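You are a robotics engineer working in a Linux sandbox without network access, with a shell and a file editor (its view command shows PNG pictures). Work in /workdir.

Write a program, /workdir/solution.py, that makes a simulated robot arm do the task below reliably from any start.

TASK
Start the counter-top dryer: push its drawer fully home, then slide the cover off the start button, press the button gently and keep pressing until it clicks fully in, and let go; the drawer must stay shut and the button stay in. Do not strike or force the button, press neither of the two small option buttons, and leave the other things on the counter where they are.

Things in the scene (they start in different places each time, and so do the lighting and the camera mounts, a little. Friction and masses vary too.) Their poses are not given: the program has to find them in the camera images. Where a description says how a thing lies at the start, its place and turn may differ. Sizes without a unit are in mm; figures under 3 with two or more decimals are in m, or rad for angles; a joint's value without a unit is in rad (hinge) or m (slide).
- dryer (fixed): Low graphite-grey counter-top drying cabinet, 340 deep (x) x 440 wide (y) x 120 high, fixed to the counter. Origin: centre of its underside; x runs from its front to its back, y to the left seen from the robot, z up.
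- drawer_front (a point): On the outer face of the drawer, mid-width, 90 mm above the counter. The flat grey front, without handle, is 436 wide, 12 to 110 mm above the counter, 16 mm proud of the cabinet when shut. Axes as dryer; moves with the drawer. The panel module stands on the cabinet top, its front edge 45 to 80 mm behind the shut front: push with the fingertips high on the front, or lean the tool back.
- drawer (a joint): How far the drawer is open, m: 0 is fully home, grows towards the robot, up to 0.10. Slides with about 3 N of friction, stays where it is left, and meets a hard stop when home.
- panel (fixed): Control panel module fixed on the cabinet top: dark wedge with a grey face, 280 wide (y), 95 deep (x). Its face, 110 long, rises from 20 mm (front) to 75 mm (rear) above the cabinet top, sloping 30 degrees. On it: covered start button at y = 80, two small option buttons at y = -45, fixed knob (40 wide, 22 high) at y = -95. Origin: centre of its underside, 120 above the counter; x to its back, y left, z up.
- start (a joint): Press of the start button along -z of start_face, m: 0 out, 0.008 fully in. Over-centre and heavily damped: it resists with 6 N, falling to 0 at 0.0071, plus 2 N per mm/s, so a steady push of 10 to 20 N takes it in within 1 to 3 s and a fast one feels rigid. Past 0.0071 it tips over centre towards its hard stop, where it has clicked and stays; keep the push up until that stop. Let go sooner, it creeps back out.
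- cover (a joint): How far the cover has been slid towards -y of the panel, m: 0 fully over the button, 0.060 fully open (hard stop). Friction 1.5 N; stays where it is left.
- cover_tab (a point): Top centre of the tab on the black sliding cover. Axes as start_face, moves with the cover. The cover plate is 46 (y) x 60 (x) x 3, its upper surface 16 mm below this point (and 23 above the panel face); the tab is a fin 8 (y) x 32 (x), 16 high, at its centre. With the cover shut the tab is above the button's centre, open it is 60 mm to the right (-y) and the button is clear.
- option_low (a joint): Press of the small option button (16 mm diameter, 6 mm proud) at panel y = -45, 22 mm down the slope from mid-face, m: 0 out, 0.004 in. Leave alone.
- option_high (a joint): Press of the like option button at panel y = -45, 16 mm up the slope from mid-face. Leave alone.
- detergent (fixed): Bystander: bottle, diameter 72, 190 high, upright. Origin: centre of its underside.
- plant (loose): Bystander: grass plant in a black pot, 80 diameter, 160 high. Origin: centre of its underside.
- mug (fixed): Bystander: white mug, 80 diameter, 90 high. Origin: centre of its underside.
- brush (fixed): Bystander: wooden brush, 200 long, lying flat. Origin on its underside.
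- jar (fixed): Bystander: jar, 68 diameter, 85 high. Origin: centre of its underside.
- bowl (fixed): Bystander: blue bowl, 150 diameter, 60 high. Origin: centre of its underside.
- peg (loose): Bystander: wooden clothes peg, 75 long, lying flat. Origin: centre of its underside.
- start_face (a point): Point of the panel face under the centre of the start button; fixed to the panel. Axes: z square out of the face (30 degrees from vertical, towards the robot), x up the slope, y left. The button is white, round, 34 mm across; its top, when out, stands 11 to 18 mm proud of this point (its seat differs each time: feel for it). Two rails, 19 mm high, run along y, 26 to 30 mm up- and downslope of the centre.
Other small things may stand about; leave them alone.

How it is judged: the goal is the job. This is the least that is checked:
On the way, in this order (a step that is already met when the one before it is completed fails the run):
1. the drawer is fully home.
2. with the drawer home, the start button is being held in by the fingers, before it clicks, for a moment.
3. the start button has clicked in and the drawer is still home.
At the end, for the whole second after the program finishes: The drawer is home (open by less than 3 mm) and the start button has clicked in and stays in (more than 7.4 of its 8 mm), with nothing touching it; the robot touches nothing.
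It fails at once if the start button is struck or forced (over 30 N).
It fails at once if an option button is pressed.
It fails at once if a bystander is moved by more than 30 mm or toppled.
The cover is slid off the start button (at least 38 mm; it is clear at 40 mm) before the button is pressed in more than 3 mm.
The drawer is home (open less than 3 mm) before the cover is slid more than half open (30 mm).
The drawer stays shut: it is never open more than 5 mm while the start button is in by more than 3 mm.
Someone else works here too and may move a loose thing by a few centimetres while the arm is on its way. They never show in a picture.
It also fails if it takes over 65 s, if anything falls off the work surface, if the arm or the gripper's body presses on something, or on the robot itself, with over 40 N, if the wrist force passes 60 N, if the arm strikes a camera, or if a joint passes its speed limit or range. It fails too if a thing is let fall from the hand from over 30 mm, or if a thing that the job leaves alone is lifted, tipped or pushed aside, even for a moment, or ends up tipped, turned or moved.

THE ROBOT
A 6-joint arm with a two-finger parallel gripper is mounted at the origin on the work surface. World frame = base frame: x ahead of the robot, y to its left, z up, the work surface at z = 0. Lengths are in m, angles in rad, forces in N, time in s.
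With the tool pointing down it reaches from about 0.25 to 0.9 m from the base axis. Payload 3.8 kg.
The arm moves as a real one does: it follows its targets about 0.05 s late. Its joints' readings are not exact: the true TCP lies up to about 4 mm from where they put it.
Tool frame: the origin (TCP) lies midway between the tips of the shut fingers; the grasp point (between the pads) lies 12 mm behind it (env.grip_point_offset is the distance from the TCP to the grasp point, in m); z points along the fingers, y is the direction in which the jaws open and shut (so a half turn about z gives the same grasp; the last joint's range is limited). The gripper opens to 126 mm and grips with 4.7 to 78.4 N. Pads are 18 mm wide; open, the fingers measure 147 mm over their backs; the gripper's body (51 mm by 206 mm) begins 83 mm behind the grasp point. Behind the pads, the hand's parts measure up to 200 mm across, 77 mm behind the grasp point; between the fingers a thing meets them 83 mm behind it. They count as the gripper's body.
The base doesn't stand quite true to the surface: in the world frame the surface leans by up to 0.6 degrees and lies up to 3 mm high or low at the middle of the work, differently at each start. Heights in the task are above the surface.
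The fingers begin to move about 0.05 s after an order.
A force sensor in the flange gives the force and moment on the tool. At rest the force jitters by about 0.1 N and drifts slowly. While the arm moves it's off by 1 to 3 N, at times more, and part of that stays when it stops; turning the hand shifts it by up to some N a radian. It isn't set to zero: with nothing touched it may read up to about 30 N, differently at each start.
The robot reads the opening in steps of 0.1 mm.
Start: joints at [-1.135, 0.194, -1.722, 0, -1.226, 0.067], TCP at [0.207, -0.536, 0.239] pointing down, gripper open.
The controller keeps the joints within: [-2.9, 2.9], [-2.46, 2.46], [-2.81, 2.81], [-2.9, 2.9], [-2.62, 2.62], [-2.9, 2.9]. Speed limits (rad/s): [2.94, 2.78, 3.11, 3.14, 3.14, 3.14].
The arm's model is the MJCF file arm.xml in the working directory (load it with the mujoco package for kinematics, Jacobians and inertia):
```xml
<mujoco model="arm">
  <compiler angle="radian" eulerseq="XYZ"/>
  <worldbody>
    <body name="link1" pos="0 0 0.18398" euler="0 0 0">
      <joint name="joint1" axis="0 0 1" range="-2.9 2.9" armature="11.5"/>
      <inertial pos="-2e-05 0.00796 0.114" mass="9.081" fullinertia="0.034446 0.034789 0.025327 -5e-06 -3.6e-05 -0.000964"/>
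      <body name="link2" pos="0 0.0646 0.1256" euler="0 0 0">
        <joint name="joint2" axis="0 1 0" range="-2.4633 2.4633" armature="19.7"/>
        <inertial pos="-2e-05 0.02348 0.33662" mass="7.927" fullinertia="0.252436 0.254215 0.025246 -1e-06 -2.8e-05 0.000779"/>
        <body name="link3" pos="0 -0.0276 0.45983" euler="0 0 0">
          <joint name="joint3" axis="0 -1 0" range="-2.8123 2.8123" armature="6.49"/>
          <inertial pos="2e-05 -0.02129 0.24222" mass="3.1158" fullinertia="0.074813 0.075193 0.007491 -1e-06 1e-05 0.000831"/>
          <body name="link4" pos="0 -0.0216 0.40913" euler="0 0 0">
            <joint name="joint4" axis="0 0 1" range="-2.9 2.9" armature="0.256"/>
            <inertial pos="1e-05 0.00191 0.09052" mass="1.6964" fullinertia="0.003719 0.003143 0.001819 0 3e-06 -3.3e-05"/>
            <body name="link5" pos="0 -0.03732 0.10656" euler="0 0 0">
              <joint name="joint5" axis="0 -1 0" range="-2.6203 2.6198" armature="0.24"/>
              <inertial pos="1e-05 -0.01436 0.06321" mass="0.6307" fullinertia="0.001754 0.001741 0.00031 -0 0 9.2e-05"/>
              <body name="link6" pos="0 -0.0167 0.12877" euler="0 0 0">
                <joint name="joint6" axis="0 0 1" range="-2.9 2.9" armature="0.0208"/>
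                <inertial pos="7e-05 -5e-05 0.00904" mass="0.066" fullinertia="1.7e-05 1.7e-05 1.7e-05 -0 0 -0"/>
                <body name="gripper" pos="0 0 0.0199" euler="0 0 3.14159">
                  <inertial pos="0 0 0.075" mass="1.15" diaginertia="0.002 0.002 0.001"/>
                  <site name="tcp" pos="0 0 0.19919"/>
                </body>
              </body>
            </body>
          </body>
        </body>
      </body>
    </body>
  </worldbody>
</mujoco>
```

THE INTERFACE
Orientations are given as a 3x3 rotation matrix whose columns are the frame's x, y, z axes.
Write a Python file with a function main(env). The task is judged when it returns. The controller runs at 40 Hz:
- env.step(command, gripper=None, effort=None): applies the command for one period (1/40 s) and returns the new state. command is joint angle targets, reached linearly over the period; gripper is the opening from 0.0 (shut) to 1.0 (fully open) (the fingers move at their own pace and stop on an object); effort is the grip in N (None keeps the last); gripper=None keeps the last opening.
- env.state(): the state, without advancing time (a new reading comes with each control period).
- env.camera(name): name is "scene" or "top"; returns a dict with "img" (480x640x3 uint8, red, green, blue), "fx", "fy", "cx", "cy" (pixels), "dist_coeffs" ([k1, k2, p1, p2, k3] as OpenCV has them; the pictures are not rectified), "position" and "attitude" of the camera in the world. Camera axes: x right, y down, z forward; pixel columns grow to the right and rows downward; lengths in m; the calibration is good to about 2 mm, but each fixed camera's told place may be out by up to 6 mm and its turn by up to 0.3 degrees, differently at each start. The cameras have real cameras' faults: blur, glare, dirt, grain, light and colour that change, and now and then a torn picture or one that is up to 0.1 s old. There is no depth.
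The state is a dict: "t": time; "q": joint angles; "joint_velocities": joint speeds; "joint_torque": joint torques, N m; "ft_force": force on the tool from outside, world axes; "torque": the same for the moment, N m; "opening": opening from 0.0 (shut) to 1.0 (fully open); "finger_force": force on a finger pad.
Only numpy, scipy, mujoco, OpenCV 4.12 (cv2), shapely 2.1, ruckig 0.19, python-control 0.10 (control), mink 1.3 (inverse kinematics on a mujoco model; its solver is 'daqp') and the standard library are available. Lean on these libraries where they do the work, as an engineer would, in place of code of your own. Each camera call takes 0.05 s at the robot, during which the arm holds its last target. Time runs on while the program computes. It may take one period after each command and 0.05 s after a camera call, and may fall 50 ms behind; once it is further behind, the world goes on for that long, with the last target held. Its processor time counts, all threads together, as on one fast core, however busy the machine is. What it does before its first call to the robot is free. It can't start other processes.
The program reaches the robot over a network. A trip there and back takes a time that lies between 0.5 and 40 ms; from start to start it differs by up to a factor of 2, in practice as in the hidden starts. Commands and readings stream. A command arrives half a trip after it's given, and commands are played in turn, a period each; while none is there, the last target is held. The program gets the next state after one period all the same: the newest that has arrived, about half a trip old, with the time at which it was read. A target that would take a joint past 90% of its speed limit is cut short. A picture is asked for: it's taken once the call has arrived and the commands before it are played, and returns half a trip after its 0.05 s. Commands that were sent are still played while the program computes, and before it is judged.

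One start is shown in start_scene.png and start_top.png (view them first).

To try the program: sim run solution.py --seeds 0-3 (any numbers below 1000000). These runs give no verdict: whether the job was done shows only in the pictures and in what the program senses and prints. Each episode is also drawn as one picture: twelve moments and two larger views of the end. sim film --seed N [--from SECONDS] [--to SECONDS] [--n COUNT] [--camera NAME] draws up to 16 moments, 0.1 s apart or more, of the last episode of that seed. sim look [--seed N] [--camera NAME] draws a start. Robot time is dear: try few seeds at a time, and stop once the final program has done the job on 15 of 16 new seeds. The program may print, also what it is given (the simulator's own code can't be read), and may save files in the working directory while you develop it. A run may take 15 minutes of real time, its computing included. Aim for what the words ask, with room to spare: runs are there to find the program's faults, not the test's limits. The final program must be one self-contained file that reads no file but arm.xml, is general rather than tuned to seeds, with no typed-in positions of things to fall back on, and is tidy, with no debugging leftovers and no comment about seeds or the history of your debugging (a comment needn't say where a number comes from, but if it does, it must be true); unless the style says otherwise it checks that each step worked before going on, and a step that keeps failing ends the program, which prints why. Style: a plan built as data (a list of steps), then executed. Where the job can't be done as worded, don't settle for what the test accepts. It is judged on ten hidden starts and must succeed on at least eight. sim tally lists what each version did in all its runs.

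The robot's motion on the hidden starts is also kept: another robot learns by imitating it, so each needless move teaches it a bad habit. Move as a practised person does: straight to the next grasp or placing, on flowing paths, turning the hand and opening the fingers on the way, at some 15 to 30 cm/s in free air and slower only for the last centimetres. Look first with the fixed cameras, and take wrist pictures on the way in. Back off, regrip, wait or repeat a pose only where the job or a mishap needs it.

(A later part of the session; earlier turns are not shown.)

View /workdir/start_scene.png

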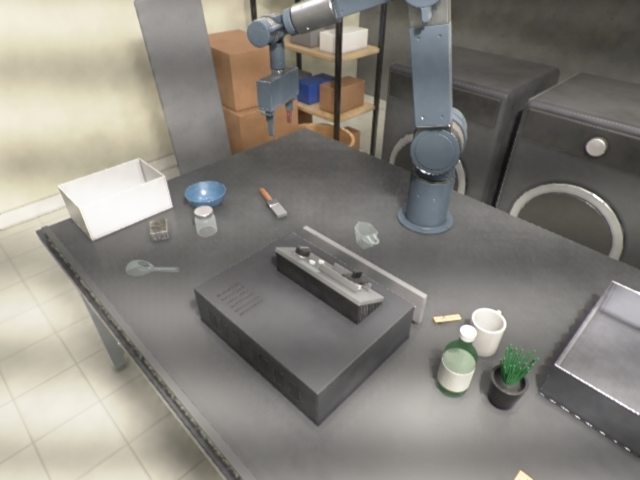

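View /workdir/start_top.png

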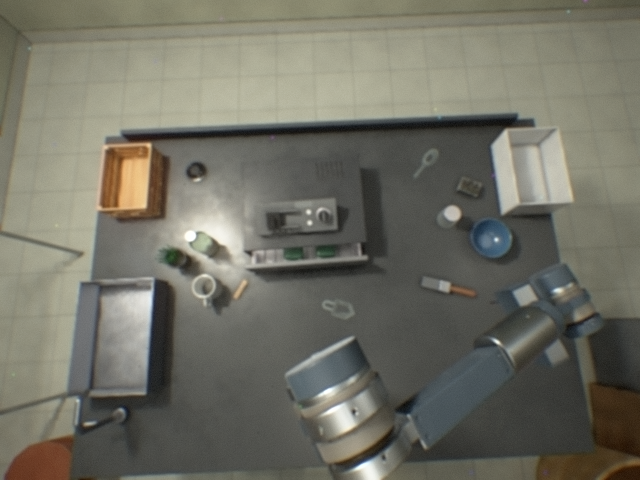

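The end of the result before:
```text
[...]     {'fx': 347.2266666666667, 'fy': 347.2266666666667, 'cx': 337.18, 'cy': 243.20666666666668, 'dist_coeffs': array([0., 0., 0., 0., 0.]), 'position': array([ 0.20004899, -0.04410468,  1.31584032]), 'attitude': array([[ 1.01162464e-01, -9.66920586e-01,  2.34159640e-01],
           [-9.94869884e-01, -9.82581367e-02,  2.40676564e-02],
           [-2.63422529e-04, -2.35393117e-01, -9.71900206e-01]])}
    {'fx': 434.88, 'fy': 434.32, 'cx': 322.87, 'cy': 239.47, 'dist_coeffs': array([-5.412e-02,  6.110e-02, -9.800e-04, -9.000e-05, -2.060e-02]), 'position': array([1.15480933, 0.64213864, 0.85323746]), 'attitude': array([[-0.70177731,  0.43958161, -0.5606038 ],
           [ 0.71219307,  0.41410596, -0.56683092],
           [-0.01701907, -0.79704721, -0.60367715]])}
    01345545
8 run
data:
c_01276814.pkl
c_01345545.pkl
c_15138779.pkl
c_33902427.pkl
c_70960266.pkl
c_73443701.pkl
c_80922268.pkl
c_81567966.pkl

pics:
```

```bash
cd /workdir; i=0; for t in 70960266 01276814 73443701 81567966 33902427 15138779 80922268 01345545; do mv data/c_$t.pkl data/s$i.pkl; i=$((i+1)); done
cat > v.py <<'E'
import pickle,cv2,numpy as np
def proj(c,P):
    R=c['attitude'];p=(np.atleast_2d(P)-c['position'])@R
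    K=np.array([[c['fx'],0,c['cx']],[0,c['fy'],c['cy']],[0,0,1]])
    return cv2.projectPoints(p,np.zeros(3),np.zeros(3),K,c['dist_coeffs'])[0][:,0]
for n,sz,f in(('top',(180,150),3.5),('scene',(320,260),2)):
    T=[]
    for i in range(8):
        d=pickle.load(open(f'data/s{i}.pkl','rb'))[n]
        im=np.median([x['img'] for x in d],0).astype(np.uint8)
        u=proj(d[0],[0.62,0.0,0.1])[0]
        T.append(cv2.resize(cv2.getRectSubPix(im,sz,tuple(np.round(u)+.5)),None,fx=f,fy=f,interpolation=cv2.INTER_CUBIC))
    T.append(T[0]*0)
    cv2.imwrite(f'pics/{n}.png',np.vstack([np.hstack(T[i:i+3]) for i in (0,3,6)])[...,::-1])
E
python v.py
```

View /workdir/pics/top.png

View /workdir/pics/scene.png

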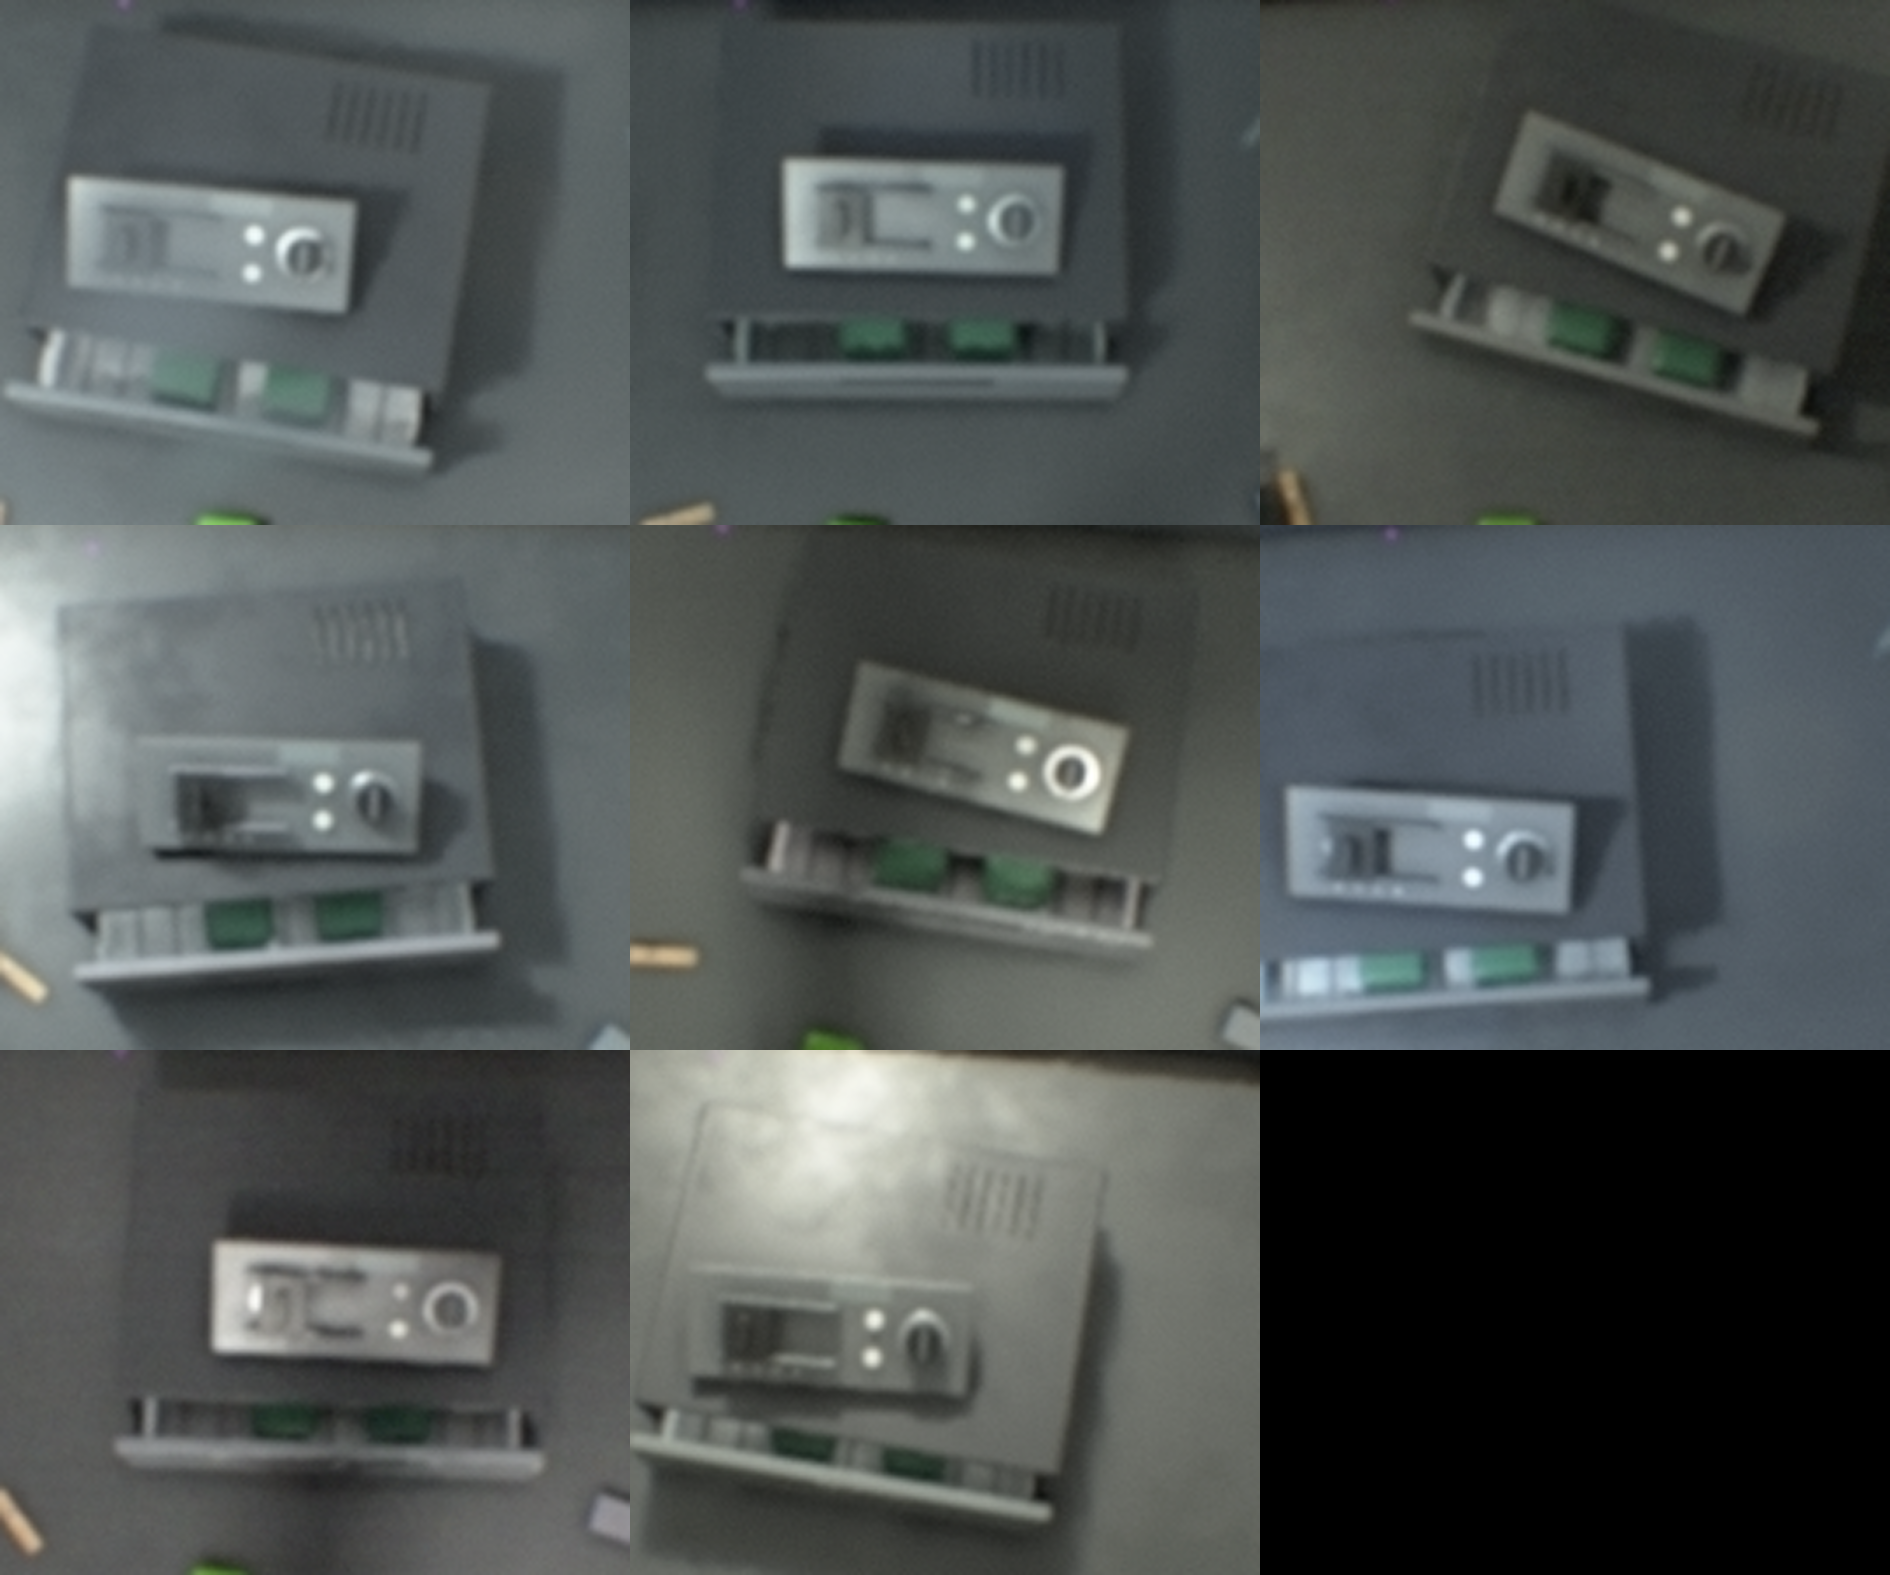

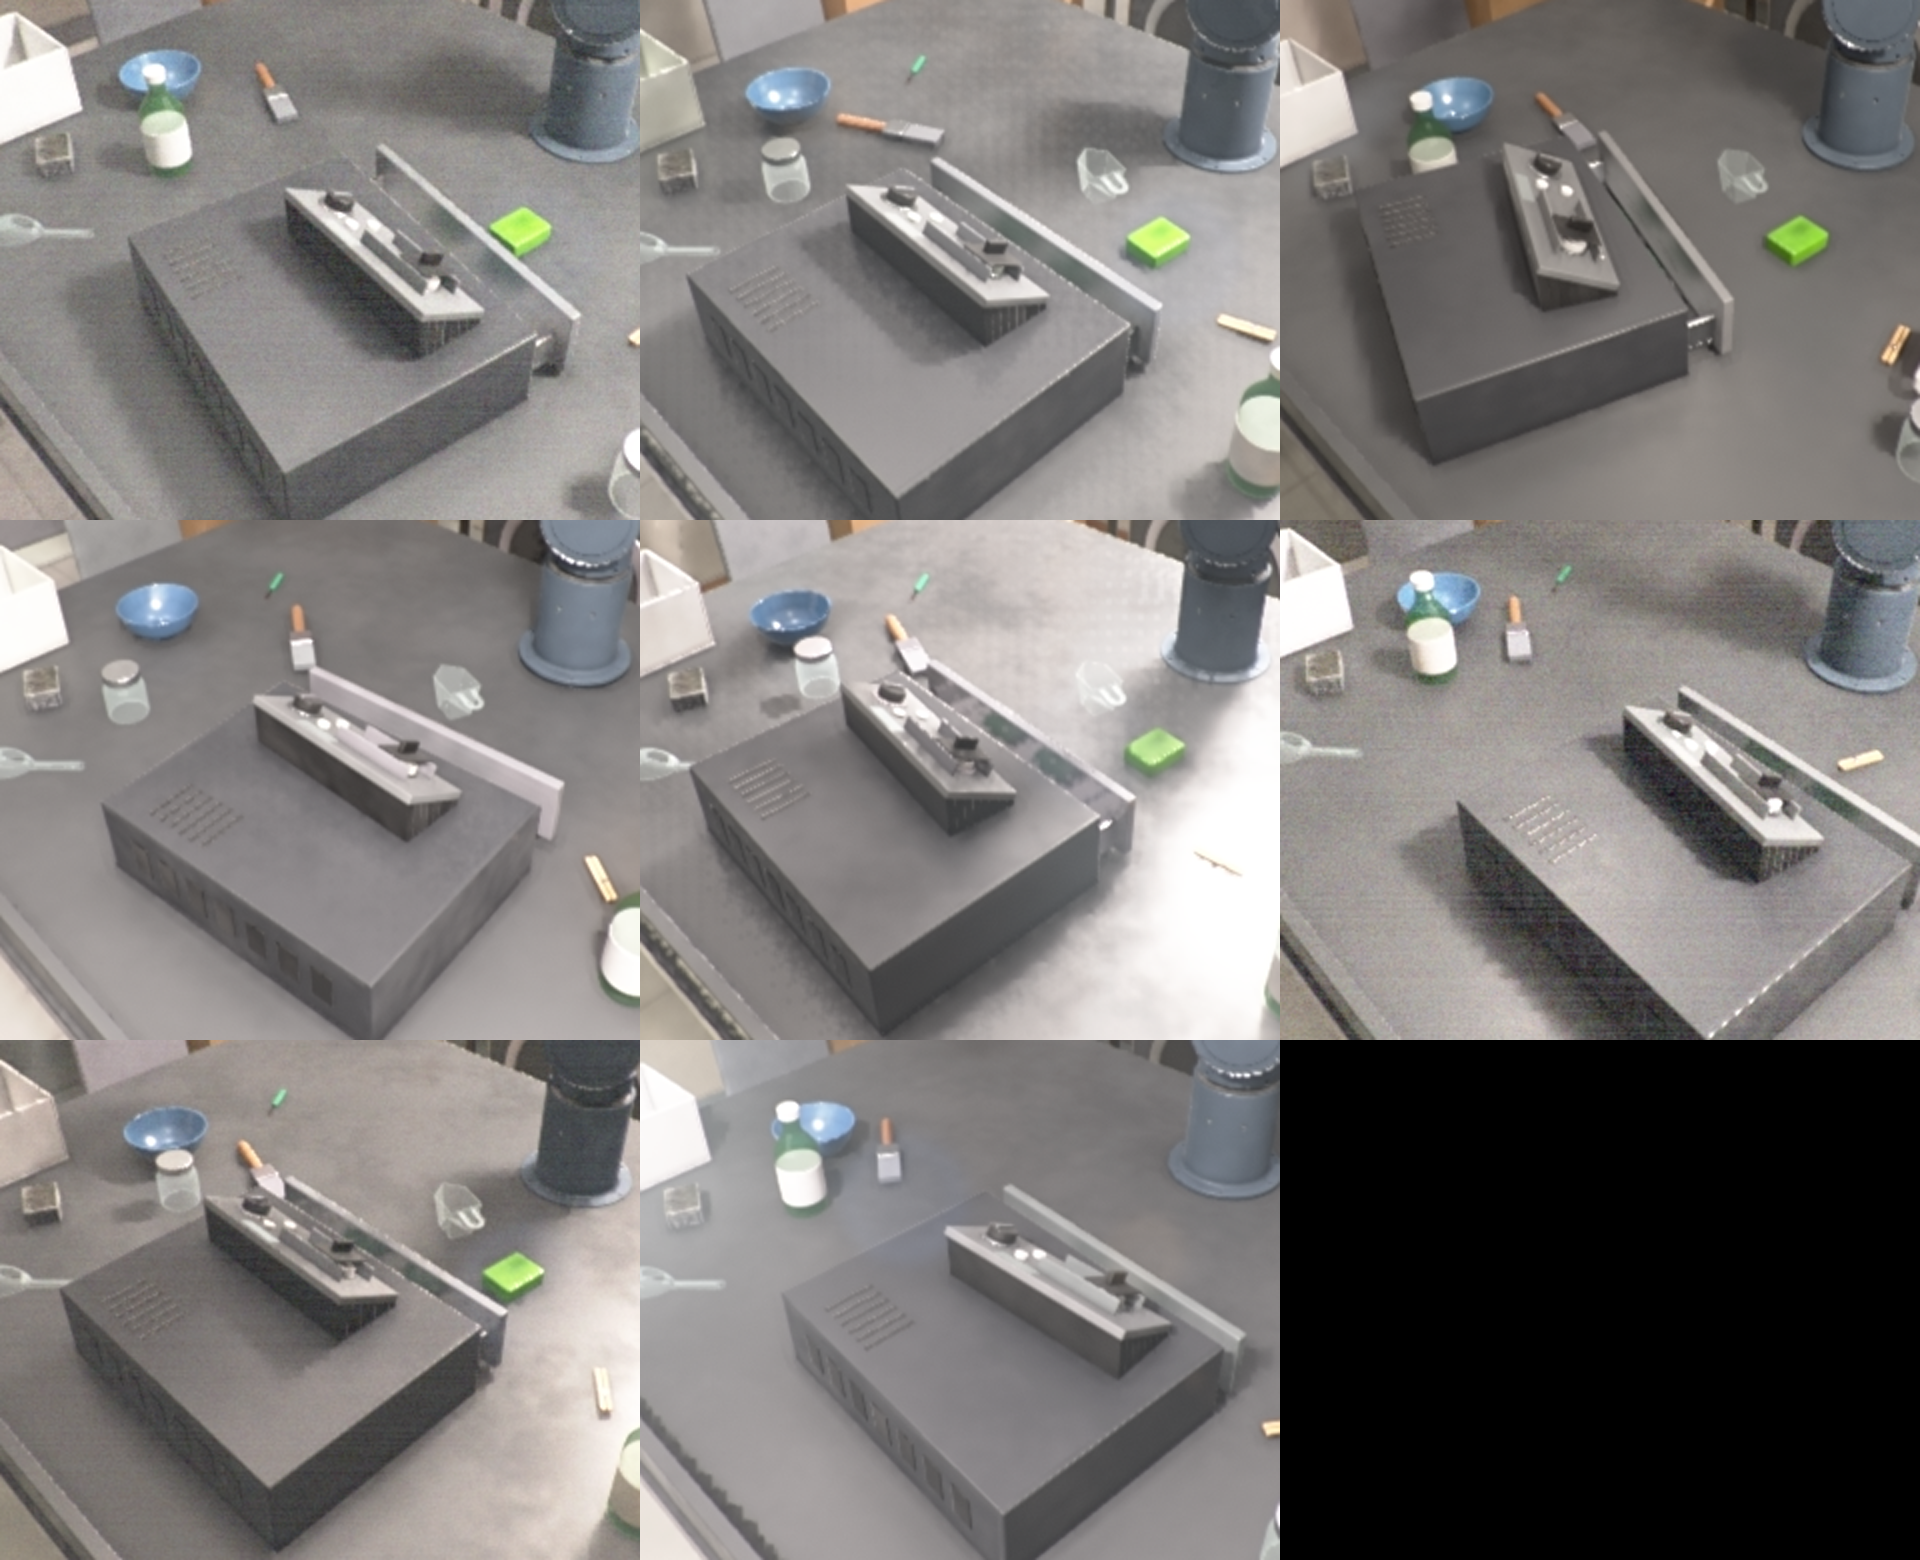

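```bash
cd /workdir; cat > vis.py <<'E'
import cv2, numpy as np
from scipy.optimize import least_squares
from scipy.ndimage import map_coordinates
from scipy.spatial.transform import Rotation
SLOPE=np.radians(30)
FACE_AXES=Rotation.from_euler('y',-SLOPE).as_matrix()
FACE_CENTRE=np.array([0,0,0.1675])
def on_face(u,v,w=0.): return FACE_CENTRE+FACE_AXES@[u,v,w]
def yawed(a): return Rotation.from_euler('z',a).as_matrix()
class View:
    def __init__(s,shots):
        c=shots[0]
        s.K=np.array([[c['fx'],0,c['cx']],[0,c['fy'],c['cy']],[0,0,1]])
        s.rgb=cv2.undistort(np.median([x['img'] for x in shots],0).astype(np.float32),s.K,c['dist_coeffs'])
        s.log=cv2.GaussianBlur(np.log(s.rgb.mean(2)+10),(0,0),0.7)
        s.p,s.R=c['position'],c['attitude']
    def project(s,P):
        h=(P-s.p)@s.R@s.K.T
        return h[...,:2]/h[...,2:]
    def layer(s,z,corner,cell,shape):
        G=np.array([[0,cell,corner[0]-s.p[0]],[cell,0,corner[1]-s.p[1]],[0,0,z-s.p[2]]])
        return cv2.warpPerspective(s.log,s.K@s.R.T@G,shape[::-1],flags=cv2.INTER_LINEAR|cv2.WARP_INVERSE_MAP,borderMode=cv2.BORDER_REPLICATE)
def search(views,pairs,centre,half,yaws,cell=0.004):
    n=int(half/cell); m=int(0.34/cell); corner=np.array(centre)-(n+m)*cell; size=2*(n+m)+1
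    layers={}
    def patch(name,p):
        k=(name,round(p[2]/0.002))
        if k not in layers: layers[k]=views[name].layer(k[1]*0.002,corner,cell,(size,size))
        i,j=m+round(p[0]/cell),m+round(p[1]/cell)
        return layers[k][i:i+2*n+1,j:j+2*n+1]
    best=(-1e9,None)
    for yaw in yaws:
        R=yawed(yaw); S=0
        for name,a,b in pairs:
            S=S+np.clip(patch(name,R@a)-patch(name,R@b),-.25,.25)
        i,j=np.unravel_index(S.argmax(),S.shape)
        if S[i,j]>best[0]: best=(S[i,j],np.array([centre[0]+(i-n)*cell,centre[1]+(j-n)*cell,yaw]))
    return best[0]/len(pairs)/.25,best[1]
def panel_pairs():
    P=[]
    for v in np.linspace(-.13,.13,7):
        P+=[('top',on_face(.049,v),on_face(.063,v)),('top',on_face(-.049,v),on_face(-.063,v))]
        P+=[('scene',on_face(.050,v),np.array([.0475,v,.175]))]
    for u in(-.04,0,.04):
        for s in(-1,1): P+=[('top',on_face(u,s*.133),on_face(u,s*.148))]
        P+=[('scene',on_face(u,.135),on_face(u,.14,-.018))]
    for u in(-.022,.016):
        for du,dv in((.018,0),(-.018,0),(0,.016),(0,-.016)):
            for c in('top','scene'): P+=[(c,on_face(u,-.045,.006),on_face(u+du,-.045+dv,.006))]
    return P
def drawer_pairs():
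    P=[]
    for y in np.linspace(-.21,.21,12):
        for c in('top','scene'):
            P+=[(c,np.array([.006,y,.11]),np.array([.026,y,.11])),(c,np.array([.006,y,.11]),np.array([-.02,y,.11]))]
    for s in(-1,1):
        for c in('top','scene'):
            P+=[(c,np.array([.006,s*.21,.11]),np.array([.006,s*.228,.11]))]*2
    return P
if __name__=='__main__':
    import pickle,time
    T={'top':[],'scene':[]}
    for i in range(8):
        d=pickle.load(open(f'data/s{i}.pkl','rb')); t=time.time()
        V={n:View(d[n]) for n in d}
        s,p=search(V,panel_pairs(),(.6,0),.3,np.radians(np.arange(-40,41,2)))
        s2,q=search(V,drawer_pairs(),p[:2]+yawed(p[2])[:2,0]*-.16,.12,p[2]+np.radians(np.arange(-20,20.1,1)))
        print(i,round(s,2),p.round(3),round(s2,2),q.round(3),time.time()-t)
        if i in(1,2,3,7):
          for n in V:
            c=V[n].project(np.array([*p[:2],0])+yawed(p[2])@[-.05,0,.15]); f=6 if n=='top' else 5; W,H=950,700
            M=np.array([[f,0,W/2-f*c[0]],[0,f,H/2-f*c[1]]])
            im=cv2.warpAffine(V[n].rgb,M,(W,H),flags=cv2.INTER_CUBIC).clip(0,255).astype(np.uint8)
            def dr(L,pp):
                u=V[n].project(np.array(L)@yawed(pp[2]).T+[*pp[:2],0])@M[:,:2].T+M[:,2]
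                for a in u: cv2.circle(im,tuple(a.round().astype(int)),2,(255,0,0),-1)
            dr([on_face(a*.055,b*.14) for a in(-1,1) for b in(-1,1)]+[on_face(-.022,-.045,.006),on_face(.016,-.045,.006),on_face(.016,.08,.039),on_face(-.016,.08,.039),[.0475,.14,.12],[-.0475,.14,.12],[.0475,-.14,.12]],p)
            dr([[a,b*.218,.11] for a in(0,.016) for b in(-1,1)],q)
            T[n].append(im)
    for n in T: cv2.imwrite(f'pics/{n}.png',np.vstack([np.hstack(T[n][i:i+2]) for i in (0,2)])[...,::-1])
E
python vis.py
```

View /workdir/pics/top.png

View /workdir/pics/scene.png

```text
0 0.76 [ 0.612  0.104 -0.105] 0.62 [ 0.433  0.101 -0.192] 0.2855250835418701
1 0.88 [ 0.648  0.016 -0.07 ] 0.73 [ 0.496  0.031 -0.052] 0.23775005340576172
2 0.94 [ 0.64  -0.064 -0.524] 0.83 [ 0.485 -0.02  -0.384] 0.27077531814575195
3 0.9 [0.588 0.036 0.   ] 0.9 [0.436 0.024 0.105] 0.3023061752319336
4 0.91 [ 0.64  -0.036 -0.209] 0.76 [ 0.479 -0.015 -0.087] 0.3271176815032959
5 0.91 [ 0.548  0.144 -0.209] 0.85 [ 0.399  0.161 -0.035] 0.37427568435668945
6 0.99 [ 0.612 -0.044 -0.035] 0.95 [ 0.464 -0.018  0.   ] 0.34461426734924316
7 0.74 [0.564 0.112 0.   ] 0.98 [ 0.42   0.084 -0.087] 0.36133575439453125
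```

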